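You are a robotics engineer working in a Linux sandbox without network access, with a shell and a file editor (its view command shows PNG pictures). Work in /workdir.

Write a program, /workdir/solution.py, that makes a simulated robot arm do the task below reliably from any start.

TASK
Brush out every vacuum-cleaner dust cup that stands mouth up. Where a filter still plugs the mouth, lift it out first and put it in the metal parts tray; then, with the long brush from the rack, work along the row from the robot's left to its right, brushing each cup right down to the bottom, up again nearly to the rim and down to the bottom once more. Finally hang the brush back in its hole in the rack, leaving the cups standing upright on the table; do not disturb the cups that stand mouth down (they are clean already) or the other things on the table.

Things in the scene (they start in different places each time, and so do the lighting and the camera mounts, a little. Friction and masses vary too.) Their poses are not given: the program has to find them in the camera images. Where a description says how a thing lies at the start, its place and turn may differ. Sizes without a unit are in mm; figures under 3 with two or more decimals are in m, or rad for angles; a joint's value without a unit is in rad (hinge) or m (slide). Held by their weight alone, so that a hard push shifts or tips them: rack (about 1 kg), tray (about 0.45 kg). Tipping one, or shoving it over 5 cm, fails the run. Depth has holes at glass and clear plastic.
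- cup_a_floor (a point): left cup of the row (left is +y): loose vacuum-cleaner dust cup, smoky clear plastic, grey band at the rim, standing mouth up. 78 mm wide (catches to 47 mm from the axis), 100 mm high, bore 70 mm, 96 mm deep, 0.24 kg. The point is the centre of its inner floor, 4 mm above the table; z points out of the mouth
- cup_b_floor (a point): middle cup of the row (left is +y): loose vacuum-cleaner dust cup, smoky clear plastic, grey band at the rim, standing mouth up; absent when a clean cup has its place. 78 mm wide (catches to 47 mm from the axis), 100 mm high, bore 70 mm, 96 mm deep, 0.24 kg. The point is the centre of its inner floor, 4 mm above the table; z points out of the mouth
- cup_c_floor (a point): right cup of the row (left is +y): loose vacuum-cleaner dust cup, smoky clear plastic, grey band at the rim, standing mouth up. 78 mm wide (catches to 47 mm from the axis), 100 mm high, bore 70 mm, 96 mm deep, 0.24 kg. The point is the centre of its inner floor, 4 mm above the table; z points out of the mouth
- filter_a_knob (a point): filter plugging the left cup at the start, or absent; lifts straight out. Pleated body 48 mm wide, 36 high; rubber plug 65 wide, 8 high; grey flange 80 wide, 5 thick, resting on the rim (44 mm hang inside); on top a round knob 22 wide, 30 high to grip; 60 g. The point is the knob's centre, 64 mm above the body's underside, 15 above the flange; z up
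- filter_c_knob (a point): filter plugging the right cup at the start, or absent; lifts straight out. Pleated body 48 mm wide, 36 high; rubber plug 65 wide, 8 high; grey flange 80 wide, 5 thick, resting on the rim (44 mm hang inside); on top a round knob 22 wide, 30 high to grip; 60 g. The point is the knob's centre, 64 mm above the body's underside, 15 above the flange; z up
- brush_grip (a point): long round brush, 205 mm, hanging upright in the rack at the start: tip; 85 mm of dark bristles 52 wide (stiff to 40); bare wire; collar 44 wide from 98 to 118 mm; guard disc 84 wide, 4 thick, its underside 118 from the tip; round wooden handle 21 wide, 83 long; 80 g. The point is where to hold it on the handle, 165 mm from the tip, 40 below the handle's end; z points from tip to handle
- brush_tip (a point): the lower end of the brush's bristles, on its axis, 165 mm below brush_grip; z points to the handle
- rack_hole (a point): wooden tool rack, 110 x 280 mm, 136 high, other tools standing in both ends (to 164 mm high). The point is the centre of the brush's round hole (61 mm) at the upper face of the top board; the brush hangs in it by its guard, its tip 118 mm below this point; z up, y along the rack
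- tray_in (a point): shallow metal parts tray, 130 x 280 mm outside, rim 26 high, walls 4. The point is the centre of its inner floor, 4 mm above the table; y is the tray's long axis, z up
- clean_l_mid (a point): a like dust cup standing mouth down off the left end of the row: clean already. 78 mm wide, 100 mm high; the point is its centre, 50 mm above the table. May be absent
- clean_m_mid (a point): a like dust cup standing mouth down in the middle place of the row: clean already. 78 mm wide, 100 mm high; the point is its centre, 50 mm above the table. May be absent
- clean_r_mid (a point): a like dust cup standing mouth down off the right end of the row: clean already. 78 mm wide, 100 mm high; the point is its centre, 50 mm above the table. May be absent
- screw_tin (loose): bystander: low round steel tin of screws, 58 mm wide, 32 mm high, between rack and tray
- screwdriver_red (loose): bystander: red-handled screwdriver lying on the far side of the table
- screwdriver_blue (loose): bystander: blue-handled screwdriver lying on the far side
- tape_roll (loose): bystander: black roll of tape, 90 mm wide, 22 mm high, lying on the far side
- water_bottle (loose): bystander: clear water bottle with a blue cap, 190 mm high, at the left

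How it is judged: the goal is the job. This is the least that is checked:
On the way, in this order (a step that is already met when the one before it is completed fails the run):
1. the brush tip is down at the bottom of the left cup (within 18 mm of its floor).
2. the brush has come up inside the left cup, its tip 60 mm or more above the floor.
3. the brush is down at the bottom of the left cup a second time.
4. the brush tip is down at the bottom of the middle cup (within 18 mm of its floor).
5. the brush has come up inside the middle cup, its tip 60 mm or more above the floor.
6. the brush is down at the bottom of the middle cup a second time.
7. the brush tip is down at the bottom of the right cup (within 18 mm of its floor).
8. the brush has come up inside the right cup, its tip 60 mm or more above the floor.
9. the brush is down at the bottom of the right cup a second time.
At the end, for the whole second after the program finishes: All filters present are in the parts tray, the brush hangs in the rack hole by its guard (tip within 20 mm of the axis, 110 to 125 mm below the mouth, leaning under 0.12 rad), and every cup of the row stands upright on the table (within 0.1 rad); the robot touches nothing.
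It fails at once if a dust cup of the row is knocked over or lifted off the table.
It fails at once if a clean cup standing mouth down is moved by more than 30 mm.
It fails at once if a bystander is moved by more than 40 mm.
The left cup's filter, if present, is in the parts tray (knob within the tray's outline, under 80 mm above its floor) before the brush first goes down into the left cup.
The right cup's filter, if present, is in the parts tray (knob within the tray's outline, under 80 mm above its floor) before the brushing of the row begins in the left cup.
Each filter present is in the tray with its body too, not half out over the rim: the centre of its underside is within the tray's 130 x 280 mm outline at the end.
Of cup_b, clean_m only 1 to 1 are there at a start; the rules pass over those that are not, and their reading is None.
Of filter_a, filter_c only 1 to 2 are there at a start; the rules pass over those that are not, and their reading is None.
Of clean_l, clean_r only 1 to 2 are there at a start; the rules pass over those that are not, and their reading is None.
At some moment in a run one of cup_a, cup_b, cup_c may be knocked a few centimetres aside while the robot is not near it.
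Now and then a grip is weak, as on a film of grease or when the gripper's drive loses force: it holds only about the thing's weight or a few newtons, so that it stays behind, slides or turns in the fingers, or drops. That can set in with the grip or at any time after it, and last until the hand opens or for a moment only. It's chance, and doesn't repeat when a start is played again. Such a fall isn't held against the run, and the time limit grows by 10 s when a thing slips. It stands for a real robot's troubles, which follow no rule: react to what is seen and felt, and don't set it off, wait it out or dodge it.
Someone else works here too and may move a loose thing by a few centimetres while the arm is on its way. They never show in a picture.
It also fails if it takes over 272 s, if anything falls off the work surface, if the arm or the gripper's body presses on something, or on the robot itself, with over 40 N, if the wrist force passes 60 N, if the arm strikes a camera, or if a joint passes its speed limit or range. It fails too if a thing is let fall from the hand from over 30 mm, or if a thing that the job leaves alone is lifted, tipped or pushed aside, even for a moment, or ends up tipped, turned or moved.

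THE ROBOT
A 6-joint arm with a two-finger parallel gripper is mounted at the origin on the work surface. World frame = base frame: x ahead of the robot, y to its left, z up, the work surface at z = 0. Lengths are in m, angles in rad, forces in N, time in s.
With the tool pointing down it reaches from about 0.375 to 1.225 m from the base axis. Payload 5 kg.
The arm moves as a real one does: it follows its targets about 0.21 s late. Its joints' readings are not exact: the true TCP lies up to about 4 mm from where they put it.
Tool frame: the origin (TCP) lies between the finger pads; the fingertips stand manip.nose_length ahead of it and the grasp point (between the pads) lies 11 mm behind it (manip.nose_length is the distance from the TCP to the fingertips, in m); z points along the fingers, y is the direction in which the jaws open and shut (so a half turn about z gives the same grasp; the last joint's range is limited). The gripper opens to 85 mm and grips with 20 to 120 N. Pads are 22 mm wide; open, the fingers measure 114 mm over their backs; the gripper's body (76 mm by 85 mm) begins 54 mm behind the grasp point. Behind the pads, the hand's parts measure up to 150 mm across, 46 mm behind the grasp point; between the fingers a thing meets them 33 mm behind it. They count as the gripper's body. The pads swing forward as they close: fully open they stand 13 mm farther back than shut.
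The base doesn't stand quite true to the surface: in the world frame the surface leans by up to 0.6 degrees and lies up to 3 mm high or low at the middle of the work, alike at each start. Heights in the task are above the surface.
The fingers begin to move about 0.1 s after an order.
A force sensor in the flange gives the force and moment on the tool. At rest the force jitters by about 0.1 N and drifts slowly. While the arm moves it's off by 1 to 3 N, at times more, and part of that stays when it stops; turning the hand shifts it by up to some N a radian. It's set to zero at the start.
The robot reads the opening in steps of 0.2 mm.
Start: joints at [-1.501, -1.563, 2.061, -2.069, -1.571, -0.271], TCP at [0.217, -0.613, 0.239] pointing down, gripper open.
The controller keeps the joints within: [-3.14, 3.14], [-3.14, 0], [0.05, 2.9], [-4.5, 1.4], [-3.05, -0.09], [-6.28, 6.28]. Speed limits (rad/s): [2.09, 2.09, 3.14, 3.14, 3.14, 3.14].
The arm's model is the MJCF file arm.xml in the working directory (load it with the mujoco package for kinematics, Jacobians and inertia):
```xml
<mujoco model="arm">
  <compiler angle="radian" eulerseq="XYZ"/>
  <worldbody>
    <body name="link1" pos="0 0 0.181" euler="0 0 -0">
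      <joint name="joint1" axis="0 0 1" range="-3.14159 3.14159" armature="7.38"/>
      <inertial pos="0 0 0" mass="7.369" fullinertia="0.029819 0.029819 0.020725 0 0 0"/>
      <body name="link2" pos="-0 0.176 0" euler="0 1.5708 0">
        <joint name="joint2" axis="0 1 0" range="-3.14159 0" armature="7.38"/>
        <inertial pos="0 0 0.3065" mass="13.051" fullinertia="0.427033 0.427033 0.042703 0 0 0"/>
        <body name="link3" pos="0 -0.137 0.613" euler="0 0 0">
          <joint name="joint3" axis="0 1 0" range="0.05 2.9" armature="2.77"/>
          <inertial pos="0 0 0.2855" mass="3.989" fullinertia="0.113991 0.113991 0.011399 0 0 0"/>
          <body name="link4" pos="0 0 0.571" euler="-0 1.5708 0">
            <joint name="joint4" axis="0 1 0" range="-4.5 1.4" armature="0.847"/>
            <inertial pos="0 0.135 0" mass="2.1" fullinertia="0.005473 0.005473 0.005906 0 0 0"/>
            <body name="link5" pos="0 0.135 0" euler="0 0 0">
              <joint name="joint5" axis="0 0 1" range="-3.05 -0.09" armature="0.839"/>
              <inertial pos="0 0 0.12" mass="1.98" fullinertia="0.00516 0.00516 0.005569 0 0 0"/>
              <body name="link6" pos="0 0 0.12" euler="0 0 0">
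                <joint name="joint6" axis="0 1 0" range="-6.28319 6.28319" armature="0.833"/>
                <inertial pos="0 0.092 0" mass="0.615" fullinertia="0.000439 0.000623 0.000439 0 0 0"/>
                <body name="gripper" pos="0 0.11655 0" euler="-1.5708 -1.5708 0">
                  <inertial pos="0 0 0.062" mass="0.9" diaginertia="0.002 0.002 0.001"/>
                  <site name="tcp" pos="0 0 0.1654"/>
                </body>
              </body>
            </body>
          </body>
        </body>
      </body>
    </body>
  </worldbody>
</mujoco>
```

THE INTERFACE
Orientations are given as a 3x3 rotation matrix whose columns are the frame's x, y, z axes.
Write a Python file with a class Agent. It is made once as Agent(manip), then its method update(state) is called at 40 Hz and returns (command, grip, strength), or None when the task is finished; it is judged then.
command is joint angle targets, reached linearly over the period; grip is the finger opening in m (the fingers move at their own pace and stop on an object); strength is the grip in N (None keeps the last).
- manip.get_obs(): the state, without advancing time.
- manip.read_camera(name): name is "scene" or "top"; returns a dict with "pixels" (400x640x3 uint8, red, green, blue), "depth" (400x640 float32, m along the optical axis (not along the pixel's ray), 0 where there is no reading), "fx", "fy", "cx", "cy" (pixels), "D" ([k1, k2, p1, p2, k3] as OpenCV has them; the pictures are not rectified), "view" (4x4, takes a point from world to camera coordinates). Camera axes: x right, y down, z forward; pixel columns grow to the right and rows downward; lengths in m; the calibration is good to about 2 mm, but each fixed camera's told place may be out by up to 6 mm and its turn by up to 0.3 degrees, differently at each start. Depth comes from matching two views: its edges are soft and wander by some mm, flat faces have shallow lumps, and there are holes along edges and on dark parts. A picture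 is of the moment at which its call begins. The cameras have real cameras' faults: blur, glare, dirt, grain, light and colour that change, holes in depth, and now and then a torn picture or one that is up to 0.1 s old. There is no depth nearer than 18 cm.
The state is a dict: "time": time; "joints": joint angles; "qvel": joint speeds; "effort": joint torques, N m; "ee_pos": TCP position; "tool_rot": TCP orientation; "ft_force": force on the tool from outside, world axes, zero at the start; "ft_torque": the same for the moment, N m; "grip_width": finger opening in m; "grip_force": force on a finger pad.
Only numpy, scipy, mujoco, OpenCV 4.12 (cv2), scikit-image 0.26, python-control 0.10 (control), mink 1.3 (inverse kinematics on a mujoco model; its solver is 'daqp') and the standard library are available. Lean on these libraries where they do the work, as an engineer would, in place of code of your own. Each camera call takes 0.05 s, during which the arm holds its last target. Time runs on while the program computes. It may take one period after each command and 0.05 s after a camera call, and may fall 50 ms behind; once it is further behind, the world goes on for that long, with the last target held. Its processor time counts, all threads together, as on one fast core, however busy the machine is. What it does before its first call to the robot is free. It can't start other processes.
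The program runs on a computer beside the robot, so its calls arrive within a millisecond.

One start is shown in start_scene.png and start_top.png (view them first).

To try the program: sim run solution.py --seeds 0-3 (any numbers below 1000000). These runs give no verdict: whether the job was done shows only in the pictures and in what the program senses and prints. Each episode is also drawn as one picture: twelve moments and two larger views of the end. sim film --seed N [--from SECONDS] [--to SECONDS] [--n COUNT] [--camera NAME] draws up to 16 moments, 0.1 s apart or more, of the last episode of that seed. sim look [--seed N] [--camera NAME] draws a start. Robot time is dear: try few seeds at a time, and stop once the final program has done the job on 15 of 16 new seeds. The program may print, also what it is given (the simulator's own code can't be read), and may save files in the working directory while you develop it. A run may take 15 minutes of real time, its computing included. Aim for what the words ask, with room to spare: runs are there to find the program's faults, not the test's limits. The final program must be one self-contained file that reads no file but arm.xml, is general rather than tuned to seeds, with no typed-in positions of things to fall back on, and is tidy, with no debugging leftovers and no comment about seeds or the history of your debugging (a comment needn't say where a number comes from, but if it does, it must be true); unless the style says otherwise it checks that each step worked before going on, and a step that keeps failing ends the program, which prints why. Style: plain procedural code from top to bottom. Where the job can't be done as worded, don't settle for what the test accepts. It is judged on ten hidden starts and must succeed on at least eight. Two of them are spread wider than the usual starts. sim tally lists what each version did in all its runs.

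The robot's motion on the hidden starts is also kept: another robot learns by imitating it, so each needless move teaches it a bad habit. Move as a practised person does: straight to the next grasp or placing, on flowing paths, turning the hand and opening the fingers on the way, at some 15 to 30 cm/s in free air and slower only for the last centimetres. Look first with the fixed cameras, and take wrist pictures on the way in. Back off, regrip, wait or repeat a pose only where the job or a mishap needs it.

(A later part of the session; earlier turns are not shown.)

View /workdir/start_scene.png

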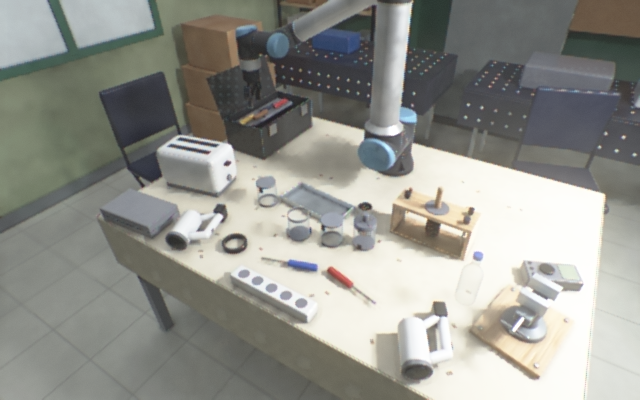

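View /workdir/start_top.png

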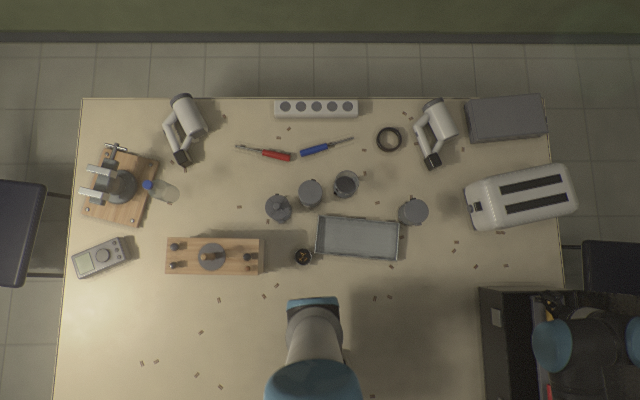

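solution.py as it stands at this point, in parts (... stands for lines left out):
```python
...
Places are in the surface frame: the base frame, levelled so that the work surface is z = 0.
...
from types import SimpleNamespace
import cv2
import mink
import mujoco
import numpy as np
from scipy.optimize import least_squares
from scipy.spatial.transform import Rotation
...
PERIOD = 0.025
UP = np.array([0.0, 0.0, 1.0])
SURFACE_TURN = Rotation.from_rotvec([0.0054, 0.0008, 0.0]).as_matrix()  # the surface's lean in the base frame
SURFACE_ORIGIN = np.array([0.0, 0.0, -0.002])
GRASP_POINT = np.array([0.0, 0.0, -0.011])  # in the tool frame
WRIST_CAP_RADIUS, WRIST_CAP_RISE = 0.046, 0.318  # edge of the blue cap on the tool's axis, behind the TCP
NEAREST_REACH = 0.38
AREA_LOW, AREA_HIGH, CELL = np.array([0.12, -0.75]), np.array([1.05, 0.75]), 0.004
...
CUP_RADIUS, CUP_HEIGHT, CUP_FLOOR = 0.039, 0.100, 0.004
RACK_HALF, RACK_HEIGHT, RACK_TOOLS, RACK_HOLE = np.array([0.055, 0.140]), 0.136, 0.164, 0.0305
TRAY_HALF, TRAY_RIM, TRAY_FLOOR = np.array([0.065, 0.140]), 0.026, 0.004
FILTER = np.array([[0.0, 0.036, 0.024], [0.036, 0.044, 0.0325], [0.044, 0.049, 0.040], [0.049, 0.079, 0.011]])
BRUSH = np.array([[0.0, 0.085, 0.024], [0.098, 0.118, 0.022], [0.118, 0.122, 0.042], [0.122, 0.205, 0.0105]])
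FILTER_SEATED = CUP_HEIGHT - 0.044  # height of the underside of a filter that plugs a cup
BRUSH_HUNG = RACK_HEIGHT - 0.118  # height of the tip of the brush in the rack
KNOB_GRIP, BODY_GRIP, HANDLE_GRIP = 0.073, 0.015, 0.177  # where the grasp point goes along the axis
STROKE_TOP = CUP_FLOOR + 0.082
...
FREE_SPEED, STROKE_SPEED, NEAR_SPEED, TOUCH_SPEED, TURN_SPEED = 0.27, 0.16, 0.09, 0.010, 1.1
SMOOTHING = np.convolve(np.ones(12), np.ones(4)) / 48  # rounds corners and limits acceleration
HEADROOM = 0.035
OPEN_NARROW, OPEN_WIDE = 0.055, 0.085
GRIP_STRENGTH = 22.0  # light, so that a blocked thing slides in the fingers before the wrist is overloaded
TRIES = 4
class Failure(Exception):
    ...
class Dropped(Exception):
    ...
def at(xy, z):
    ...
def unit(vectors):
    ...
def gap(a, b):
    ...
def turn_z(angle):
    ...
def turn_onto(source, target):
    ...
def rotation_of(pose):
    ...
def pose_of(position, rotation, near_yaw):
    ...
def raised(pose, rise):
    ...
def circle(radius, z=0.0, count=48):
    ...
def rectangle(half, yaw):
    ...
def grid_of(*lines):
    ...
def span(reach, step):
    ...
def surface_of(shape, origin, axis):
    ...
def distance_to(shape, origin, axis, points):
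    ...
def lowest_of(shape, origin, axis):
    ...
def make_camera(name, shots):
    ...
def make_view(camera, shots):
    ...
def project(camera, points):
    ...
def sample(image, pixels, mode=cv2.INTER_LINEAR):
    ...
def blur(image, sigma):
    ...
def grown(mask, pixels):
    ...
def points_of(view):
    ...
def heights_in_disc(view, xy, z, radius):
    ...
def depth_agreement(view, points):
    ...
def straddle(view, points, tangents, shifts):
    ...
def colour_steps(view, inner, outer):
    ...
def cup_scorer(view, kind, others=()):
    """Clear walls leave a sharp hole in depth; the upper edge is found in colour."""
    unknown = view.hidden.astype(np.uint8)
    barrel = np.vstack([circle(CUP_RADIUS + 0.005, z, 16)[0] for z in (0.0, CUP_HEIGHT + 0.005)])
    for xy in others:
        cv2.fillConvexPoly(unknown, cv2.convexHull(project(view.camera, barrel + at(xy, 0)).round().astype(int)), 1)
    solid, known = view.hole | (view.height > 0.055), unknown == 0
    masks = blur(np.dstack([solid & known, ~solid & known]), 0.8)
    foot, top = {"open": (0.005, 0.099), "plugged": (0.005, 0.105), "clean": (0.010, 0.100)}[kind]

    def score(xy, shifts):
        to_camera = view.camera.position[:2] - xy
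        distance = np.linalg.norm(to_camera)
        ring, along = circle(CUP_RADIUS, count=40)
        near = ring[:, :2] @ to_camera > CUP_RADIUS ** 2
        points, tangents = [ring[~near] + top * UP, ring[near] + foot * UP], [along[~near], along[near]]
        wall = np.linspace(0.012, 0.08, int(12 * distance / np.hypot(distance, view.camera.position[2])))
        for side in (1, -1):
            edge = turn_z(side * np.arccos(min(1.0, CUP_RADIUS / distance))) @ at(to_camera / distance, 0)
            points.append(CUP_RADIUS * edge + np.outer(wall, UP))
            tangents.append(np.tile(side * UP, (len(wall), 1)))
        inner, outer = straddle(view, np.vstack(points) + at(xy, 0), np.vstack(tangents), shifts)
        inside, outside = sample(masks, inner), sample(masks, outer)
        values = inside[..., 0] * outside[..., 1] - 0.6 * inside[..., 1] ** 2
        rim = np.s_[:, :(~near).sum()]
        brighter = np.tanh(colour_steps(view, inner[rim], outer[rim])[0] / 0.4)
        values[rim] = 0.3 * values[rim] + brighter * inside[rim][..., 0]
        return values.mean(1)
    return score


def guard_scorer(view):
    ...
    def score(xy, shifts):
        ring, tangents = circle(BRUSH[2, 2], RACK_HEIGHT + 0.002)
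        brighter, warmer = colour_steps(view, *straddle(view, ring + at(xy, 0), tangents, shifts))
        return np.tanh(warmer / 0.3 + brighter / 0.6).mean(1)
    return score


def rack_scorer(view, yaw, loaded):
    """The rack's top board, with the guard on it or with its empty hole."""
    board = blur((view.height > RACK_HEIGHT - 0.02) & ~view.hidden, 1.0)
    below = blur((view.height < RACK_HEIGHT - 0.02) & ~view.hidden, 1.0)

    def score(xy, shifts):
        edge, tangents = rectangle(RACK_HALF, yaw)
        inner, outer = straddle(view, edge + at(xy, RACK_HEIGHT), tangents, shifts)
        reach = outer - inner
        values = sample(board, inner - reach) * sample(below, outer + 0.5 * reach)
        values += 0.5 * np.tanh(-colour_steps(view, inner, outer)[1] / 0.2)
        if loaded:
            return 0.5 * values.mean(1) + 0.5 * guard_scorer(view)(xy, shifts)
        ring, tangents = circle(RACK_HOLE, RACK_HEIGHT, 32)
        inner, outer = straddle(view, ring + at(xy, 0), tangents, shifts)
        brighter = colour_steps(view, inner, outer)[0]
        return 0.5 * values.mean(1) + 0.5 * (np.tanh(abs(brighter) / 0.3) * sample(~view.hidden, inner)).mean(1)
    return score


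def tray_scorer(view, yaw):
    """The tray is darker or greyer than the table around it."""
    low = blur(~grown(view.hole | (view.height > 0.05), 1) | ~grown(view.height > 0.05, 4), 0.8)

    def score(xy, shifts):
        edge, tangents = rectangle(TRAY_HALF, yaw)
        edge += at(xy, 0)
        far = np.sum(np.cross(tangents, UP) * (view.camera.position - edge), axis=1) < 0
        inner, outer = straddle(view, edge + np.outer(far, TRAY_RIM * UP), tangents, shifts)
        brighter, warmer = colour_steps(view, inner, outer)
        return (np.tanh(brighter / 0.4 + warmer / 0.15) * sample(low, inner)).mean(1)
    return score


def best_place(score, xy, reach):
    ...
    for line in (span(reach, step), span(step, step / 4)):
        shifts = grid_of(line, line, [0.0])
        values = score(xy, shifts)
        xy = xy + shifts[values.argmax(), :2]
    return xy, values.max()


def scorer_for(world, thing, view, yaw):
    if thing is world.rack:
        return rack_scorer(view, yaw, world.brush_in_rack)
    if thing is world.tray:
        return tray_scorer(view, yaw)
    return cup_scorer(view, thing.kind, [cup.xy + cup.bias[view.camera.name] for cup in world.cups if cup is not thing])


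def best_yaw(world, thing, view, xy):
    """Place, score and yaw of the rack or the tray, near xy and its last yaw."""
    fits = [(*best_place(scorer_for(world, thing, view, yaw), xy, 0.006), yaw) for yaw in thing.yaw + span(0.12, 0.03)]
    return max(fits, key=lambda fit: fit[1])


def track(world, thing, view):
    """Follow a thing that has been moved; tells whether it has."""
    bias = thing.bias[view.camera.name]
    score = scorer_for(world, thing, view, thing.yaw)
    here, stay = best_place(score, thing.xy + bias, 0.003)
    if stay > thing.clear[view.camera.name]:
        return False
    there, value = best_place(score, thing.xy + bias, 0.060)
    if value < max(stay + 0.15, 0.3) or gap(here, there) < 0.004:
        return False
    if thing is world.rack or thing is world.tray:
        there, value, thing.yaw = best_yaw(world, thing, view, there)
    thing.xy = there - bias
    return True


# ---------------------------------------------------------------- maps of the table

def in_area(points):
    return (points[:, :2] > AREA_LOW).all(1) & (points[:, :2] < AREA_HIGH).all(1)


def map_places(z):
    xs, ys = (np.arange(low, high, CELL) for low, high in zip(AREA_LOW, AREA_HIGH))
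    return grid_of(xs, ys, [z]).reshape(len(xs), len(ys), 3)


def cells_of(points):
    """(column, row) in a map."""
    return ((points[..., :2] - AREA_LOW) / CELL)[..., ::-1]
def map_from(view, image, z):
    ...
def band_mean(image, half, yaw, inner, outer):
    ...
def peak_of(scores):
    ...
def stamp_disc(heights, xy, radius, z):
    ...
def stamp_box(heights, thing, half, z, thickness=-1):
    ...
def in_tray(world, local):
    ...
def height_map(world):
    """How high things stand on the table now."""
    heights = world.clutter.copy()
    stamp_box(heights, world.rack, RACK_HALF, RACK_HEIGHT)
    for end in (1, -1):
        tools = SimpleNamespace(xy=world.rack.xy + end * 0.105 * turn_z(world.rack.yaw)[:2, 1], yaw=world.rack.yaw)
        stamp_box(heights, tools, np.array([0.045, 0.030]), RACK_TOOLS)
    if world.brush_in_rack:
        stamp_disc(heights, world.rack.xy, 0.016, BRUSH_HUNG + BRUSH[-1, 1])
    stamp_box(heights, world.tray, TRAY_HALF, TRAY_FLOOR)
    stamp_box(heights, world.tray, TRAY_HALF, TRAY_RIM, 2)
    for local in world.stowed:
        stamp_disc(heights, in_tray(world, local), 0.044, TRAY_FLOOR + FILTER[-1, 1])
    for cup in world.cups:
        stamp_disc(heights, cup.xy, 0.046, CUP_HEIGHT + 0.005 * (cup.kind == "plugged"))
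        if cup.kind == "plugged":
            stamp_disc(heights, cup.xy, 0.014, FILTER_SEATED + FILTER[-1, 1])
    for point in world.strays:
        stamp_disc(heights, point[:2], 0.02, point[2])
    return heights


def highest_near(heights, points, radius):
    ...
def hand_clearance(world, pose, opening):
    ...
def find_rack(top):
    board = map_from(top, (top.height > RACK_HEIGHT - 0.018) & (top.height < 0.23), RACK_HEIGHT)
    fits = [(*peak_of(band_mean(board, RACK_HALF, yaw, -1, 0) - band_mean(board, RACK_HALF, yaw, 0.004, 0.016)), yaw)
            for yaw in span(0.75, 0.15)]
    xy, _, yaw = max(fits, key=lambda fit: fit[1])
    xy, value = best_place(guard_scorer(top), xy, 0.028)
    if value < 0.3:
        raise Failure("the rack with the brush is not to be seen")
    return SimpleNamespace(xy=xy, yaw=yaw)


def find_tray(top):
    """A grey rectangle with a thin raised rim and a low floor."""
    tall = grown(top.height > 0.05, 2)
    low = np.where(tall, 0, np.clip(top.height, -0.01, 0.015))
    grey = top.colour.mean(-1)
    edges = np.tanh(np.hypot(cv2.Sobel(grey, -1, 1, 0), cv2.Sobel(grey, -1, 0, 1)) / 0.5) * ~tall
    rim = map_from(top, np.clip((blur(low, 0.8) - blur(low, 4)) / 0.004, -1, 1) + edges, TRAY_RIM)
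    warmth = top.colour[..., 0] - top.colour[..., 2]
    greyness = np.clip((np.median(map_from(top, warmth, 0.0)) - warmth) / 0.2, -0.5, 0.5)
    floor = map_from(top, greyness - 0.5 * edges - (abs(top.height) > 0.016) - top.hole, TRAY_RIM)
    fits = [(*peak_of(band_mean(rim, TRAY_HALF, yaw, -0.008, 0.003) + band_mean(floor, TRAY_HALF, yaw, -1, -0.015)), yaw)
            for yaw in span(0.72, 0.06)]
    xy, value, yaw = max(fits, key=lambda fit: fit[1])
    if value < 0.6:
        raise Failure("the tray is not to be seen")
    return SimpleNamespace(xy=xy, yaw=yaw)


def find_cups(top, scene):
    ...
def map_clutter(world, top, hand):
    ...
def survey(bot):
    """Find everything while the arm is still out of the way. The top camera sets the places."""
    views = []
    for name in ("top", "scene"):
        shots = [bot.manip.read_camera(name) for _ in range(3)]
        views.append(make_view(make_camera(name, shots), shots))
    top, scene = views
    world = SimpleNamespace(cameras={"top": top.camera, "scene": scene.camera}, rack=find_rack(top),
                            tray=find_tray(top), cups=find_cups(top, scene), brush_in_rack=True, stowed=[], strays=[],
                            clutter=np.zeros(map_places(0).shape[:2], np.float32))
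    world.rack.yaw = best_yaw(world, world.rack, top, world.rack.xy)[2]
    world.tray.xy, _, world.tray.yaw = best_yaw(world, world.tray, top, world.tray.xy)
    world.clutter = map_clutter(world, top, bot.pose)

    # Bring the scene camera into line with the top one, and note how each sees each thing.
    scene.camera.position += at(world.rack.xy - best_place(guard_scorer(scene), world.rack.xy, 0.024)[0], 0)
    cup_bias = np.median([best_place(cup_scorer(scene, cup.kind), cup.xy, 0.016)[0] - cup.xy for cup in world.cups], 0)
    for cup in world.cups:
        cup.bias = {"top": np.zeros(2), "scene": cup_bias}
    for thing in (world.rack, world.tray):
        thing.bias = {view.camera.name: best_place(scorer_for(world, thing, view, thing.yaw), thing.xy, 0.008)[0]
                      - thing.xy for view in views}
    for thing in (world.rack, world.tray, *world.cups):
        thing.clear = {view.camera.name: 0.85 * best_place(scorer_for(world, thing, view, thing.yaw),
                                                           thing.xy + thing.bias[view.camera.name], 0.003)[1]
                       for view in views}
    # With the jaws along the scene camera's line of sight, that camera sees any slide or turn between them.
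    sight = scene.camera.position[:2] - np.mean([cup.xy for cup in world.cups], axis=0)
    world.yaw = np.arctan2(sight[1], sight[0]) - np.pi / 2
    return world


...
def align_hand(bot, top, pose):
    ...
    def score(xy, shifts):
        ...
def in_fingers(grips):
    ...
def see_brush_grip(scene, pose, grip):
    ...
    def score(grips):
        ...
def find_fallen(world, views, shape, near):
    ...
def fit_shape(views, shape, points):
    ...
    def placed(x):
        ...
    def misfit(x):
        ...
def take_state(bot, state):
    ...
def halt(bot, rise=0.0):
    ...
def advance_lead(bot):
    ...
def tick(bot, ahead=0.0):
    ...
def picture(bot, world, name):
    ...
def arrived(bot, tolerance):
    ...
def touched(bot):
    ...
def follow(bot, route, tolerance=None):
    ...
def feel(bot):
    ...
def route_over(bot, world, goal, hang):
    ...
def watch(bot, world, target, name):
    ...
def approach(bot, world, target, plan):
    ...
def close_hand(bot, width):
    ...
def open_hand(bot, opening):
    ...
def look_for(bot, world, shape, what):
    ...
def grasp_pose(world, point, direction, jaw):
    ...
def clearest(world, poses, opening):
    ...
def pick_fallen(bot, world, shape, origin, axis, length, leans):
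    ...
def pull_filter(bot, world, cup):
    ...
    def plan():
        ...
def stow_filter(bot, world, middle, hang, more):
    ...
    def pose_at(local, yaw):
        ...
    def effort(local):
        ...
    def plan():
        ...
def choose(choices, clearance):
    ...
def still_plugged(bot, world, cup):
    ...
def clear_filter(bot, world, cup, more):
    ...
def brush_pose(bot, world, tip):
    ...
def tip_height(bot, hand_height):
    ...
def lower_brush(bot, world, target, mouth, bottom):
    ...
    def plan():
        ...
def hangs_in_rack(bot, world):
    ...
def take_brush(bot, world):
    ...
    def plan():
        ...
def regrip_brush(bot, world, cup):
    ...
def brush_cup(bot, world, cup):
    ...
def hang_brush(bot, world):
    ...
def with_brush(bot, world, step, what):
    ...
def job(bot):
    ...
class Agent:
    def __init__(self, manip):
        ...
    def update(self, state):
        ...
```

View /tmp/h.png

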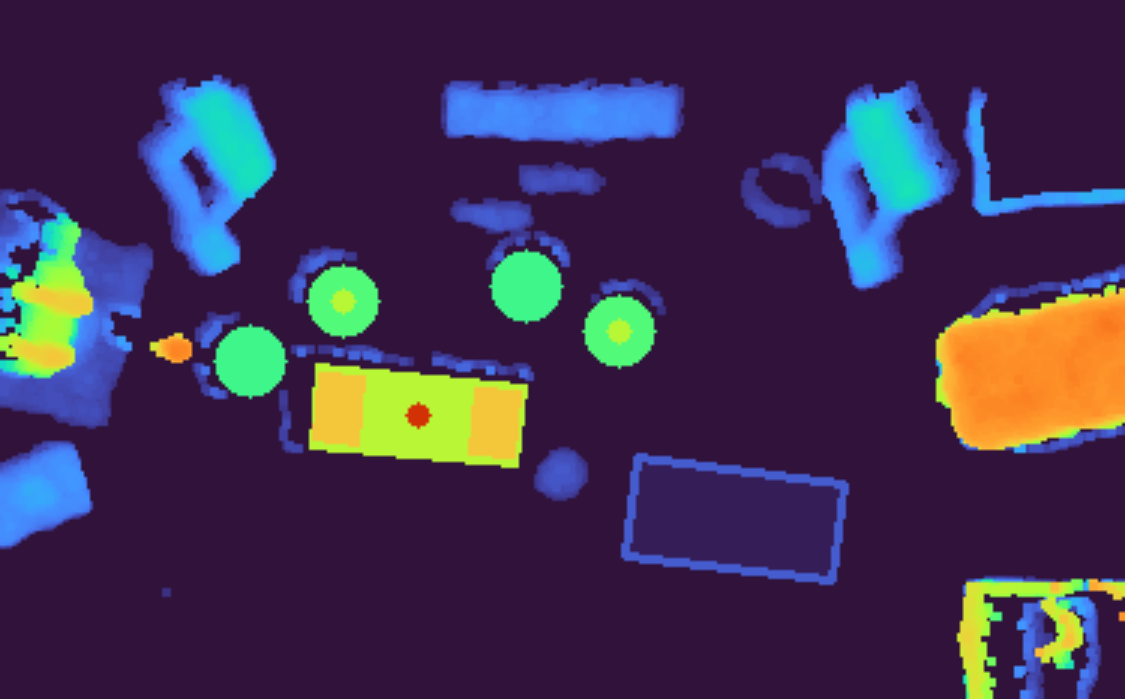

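```bash
cd /workdir; cat > dev/ed.py <<'E'
import re
def edit(pairs=(), funcs=None, path='/workdir/solution.py'):
    s=open(path).read()
    for name,new in (funcs or {}).items():
        m=re.search(r'^def '+name+r'\(.*?(?=^\S)',s+'X',re.S|re.M) ; assert m,name
        s=s[:m.start()]+(new.strip('\n')+'\n\n\n' if new else '')+s[m.end():]
    for a,b in pairs:
        assert s.count(a)==1,(s.count(a),a); s=s.replace(a,b)
    open(path,'w').write(s)
E
cd dev; python - <<'E'
from ed import edit
edit(funcs={'rack_scorer':'''
def learn_edges(view, thing, half, z, usable):
    """The colour edges of a flat-topped thing, lifted to its top: places and tangents in its own frame, and steps."""
    camera = view.camera
    smooth = blur(view.colour, 0.6)
    gx, gy = (cv2.Sobel(smooth, -1, *order) for order in ((1, 0), (0, 1)))
    thin = cv2.Canny((500 * gx).astype(np.int16), (500 * gy).astype(np.int16), 80, 140, L2gradient=True)
    rows, columns = np.nonzero((thin > 0) & usable & (camera.rays[..., 2] < -0.2))
    channel = np.hypot(gx[rows, columns], gy[rows, columns]).argmax(1)
    along = np.c_[gy[rows, columns, channel], -gx[rows, columns, channel], np.zeros(len(rows))] @ camera.rotation.T
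    rays = camera.rays[rows, columns]
    points, ahead = (camera.position + each * (z - camera.position[2]) / each[:, 2:]
                     for each in (rays, rays + 0.001 * unit(along)))
    turn = turn_z(thing.yaw)
    local = (points - at(thing.xy, 0)) @ turn
    chosen = np.flatnonzero((abs(local[:, :2]) < half + 0.008).all(1))
    chosen = chosen[np.linspace(0, len(chosen) - 1, 110).astype(int)]
    tangents = unit(ahead - points)[chosen]
    inner, outer = straddle(view, points[chosen], tangents, np.zeros((1, 3)))
    return local[chosen], tangents @ turn, (sample(view.colour, outer) - sample(view.colour, inner))[0]
''','tray_scorer':'''
def edge_scorer(view, edges, yaw):
    """How well the learnt edges of the rack or the tray show again."""
    points, tangents, steps = edges
    weights = (steps / (np.sum(steps ** 2, axis=1, keepdims=True) + 0.003)).astype(np.float32)
    shown = (~view.hidden).astype(np.float32)

    def score(xy, shifts):
        inner, outer = straddle(view, points @ turn_z(yaw).T + at(xy, 0), tangents @ turn_z(yaw).T, shifts)
        match = np.einsum("spc,pc->sp", sample(view.colour, outer) - sample(view.colour, inner), weights)
        return (np.clip(match, -0.5, 1.2) * sample(shown, inner)).mean(1)
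    return score
''','scorer_for':'','best_yaw':'','track':'''
def track(world, thing, view):
    """Follow a cup, the rack or the tray if it has been moved; tells whether it has."""
    name = view.camera.name
    is_cup = thing.kind not in ("rack", "tray")
    bias = world.cup_bias[name] if is_cup else np.zeros(2)
    if is_cup:
        score = cup_scorer(view, thing.kind, [cup.xy + bias for cup in world.cups if cup is not thing])
    else:
        score = edge_scorer(view, thing.edges[name], thing.yaw)
    here = thing.xy + bias
    there, value = best_place(score, here, 0.056)
    stay = score(here, np.zeros((1, 3)))[0]
    if gap(here, there) < (0.003 if name == "top" else 0.006):
        return False
    yaw = thing.yaw
    if not is_cup:
        there, value, yaw = max(((*best_place(edge_scorer(view, thing.edges[name], turned), there, 0.012), turned)
                                 for turned in yaw + span(0.16, 0.04)), key=lambda fit: fit[1])
    # The poorer the view of the thing, the more clearly the new place has to beat the old one.
    if value < 0.25 or value - stay < np.interp(value, [0.25, 0.5], [0.2, 0.05]):
        return False
    thing.xy, thing.yaw = there - bias, yaw
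    return True
'''},pairs=[
('''    world.rack.yaw = best_yaw(world, world.rack, top, world.rack.xy)[2]
    world.tray.xy, _, world.tray.yaw = best_yaw(world, world.tray, top, world.tray.xy)
''',''),
('''    for cup in world.cups:
        cup.bias = {"top": np.zeros(2), "scene": cup_bias}
    for thing in (world.rack, world.tray):
        thing.bias = {view.camera.name: best_place(scorer_for(world, thing, view, thing.yaw), thing.xy, 0.008)[0]
                      - thing.xy for view in views}
    for thing in (world.rack, world.tray, *world.cups):
        thing.clear = {view.camera.name: 0.85 * best_place(scorer_for(world, thing, view, thing.yaw),
                                                           thing.xy + thing.bias[view.camera.name], 0.003)[1]
                       for view in views}
''','''    world.cup_bias = {"top": np.zeros(2), "scene": cup_bias}
    for view in views:
        brush = np.zeros(view.hole.shape, np.uint8)
        outline = np.vstack([circle(0.048, RACK_HEIGHT)[0], circle(0.02, 0.23)[0]]) + at(world.rack.xy, 0)
        cv2.fillConvexPoly(brush, cv2.convexHull(project(view.camera, outline).round().astype(int)), 1)
        tall = grown(view.height > 0.05, 3) | grown(blur(view.hole, 1.5) > 0.7, 3)
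        world.rack.edges[view.camera.name] = learn_edges(view, world.rack, RACK_HALF, RACK_HEIGHT, brush == 0)
        world.tray.edges[view.camera.name] = learn_edges(view, world.tray, TRAY_HALF, TRAY_RIM, ~tall)
'''),
('span(0.75, 0.15)]','span(0.75, 0.05)]'),
('''brush is not to be seen")
    return SimpleNamespace(xy=xy, yaw=yaw)''','''brush is not to be seen")
    return SimpleNamespace(kind="rack", xy=xy, yaw=yaw, edges={})'''),
('''tray is not to be seen")
    return SimpleNamespace(xy=xy, yaw=yaw)''','''tray is not to be seen")
    return SimpleNamespace(kind="tray", xy=xy, yaw=yaw, edges={})'''),
('''        return values.mean(1)
    return score''','''        # The grey band at the rim shows even through a cup that stands in front.
        if kind != "clean" and near.sum() > 12:
            inner, outer = straddle(view, ring[near] + at(xy, 0.085), along[near], shifts)
            band = np.tanh(colour_steps(view, inner, outer)[0] / 0.3) * sample(shown, inner)
            return (values.sum(1) + 0.6 * band.sum(1)) / values.shape[1]
        return values.mean(1)
    return score'''),
('''    foot, top = {"open"''','''    shown = (solid & ~view.hidden).astype(np.float32)
    foot, top = {"open"'''),
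])
E
sed -i "s/,np.array(\[x.clear.*end=' ')/,(w.cup_bias['scene']*1e3).round(),end=' ');t=time.process_time()/; s/print(bad)/print(bad,round((time.process_time()-t)\/10\/len(T)*1e3),'ms')/" t8.py; python t8.py
```

```text
0 0.79 [0.411 0.298] -0.15 [ 0.448 -0.198] 0.06 oopc [-1. -1.] [] 9 ms
1 0.82 [ 0.391 -0.16 ] 0.15 [0.544 0.302] -0.06 cpcp [-5. -1.] [] 8 ms
2 0.78 [0.406 0.122] 0.00 [ 0.412 -0.19 ] -0.06 oopc [-2. -2.] [] 8 ms
3 0.77 [0.444 0.162] -0.10 [ 0.472 -0.266] -0.06 cpcpc [-4.  0.] [] 8 ms
4 0.75 [ 0.54  -0.277] 0.00 [0.388 0.27 ] -0.06 cpooc [-6. -3.] [] 8 ms
5 0.76 [0.495 0.191] -0.10 [ 0.356 -0.238] -0.12 cpcp [-5. -1.] [] 8 ms
6 0.77 [0.361 0.259] 0.05 [ 0.428 -0.106] -0.06 cpop [-6.  1.] [] 8 ms
7 0.80 [0.41 0.31] 0.00 [ 0.488 -0.266] -0.06 pcpc [-4.  0.] [] 8 ms
8 0.79 [ 0.404 -0.178] -0.10 [0.444 0.274] 0.06 oopc [-5. -3.] [] 9 ms
9 0.80 [ 0.47  -0.186] 0.05 [0.448 0.266] 0.12 cpcpc [-6. -3.] [] 9 ms
10 0.84 [0.566 0.175] 0.10 [ 0.512 -0.178] -0.06 pooc [-4. -3.] [] 10 ms
11 0.89 [ 0.413 -0.104] -0.10 [0.36  0.298] -0.12 cpopc [-7. -3.] [] 9 ms
12 0.84 [ 0.499 -0.165] -0.10 [0.344 0.242] 0.00 cpcpc [-5. -3.] [] 8 ms
13 0.88 [0.574 0.18 ] -0.10 [ 0.5   -0.198] -0.06 cpopc [-5. -1.] [] 9 ms
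14 0.81 [ 0.453 -0.212] 0.10 [0.392 0.234] 0.06 cpop [-7. -4.] [] 9 ms
15 0.89 [ 0.536 -0.226] -0.10 [0.46  0.302] 0.00 cpcpc [-5. -4.] [] 9 ms
16 0.85 [ 0.459 -0.092] 0.00 [0.512 0.298] -0.06 pcpc [-8. -3.] [] 10 ms
17 0.91 [0.41  0.116] 0.00 [ 0.372 -0.21 ] 0.00 coopc [-3.  0.] [] 8 ms
18 0.84 [ 0.543 -0.144] -0.10 [0.408 0.242] 0.00 ocpc [-5. -4.] [] 9 ms
19 0.85 [ 0.375 -0.255] 0.00 [0.46  0.082] 0.12 pooc [-5. -4.] [] 9 ms
20 0.83 [0.388 0.22 ] 0.00 [ 0.44  -0.162] 0.00 cpooc [-4.  0.] [] 9 ms
21 0.89 [ 0.409 -0.191] -0.10 [0.416 0.178] 0.00 cpcpc [-4.  0.] [] 9 ms
22 0.85 [ 0.421 -0.171] -0.05 [0.432 0.242] -0.06 cpcp [-9. -5.] [] 9 ms
23 0.88 [0.468 0.259] 0.05 [ 0.46  -0.142] 0.06 cpcoc [-6.  1.] [('s', 3, 0.012, 7), ('s', 3, 0.02, 6), ('s', 3, 0.03, 7), ('s', 3, 0.045, 7), ('s', 5, 0.012, 5), ('s', 5, 0.03, 5)] 8 ms
```

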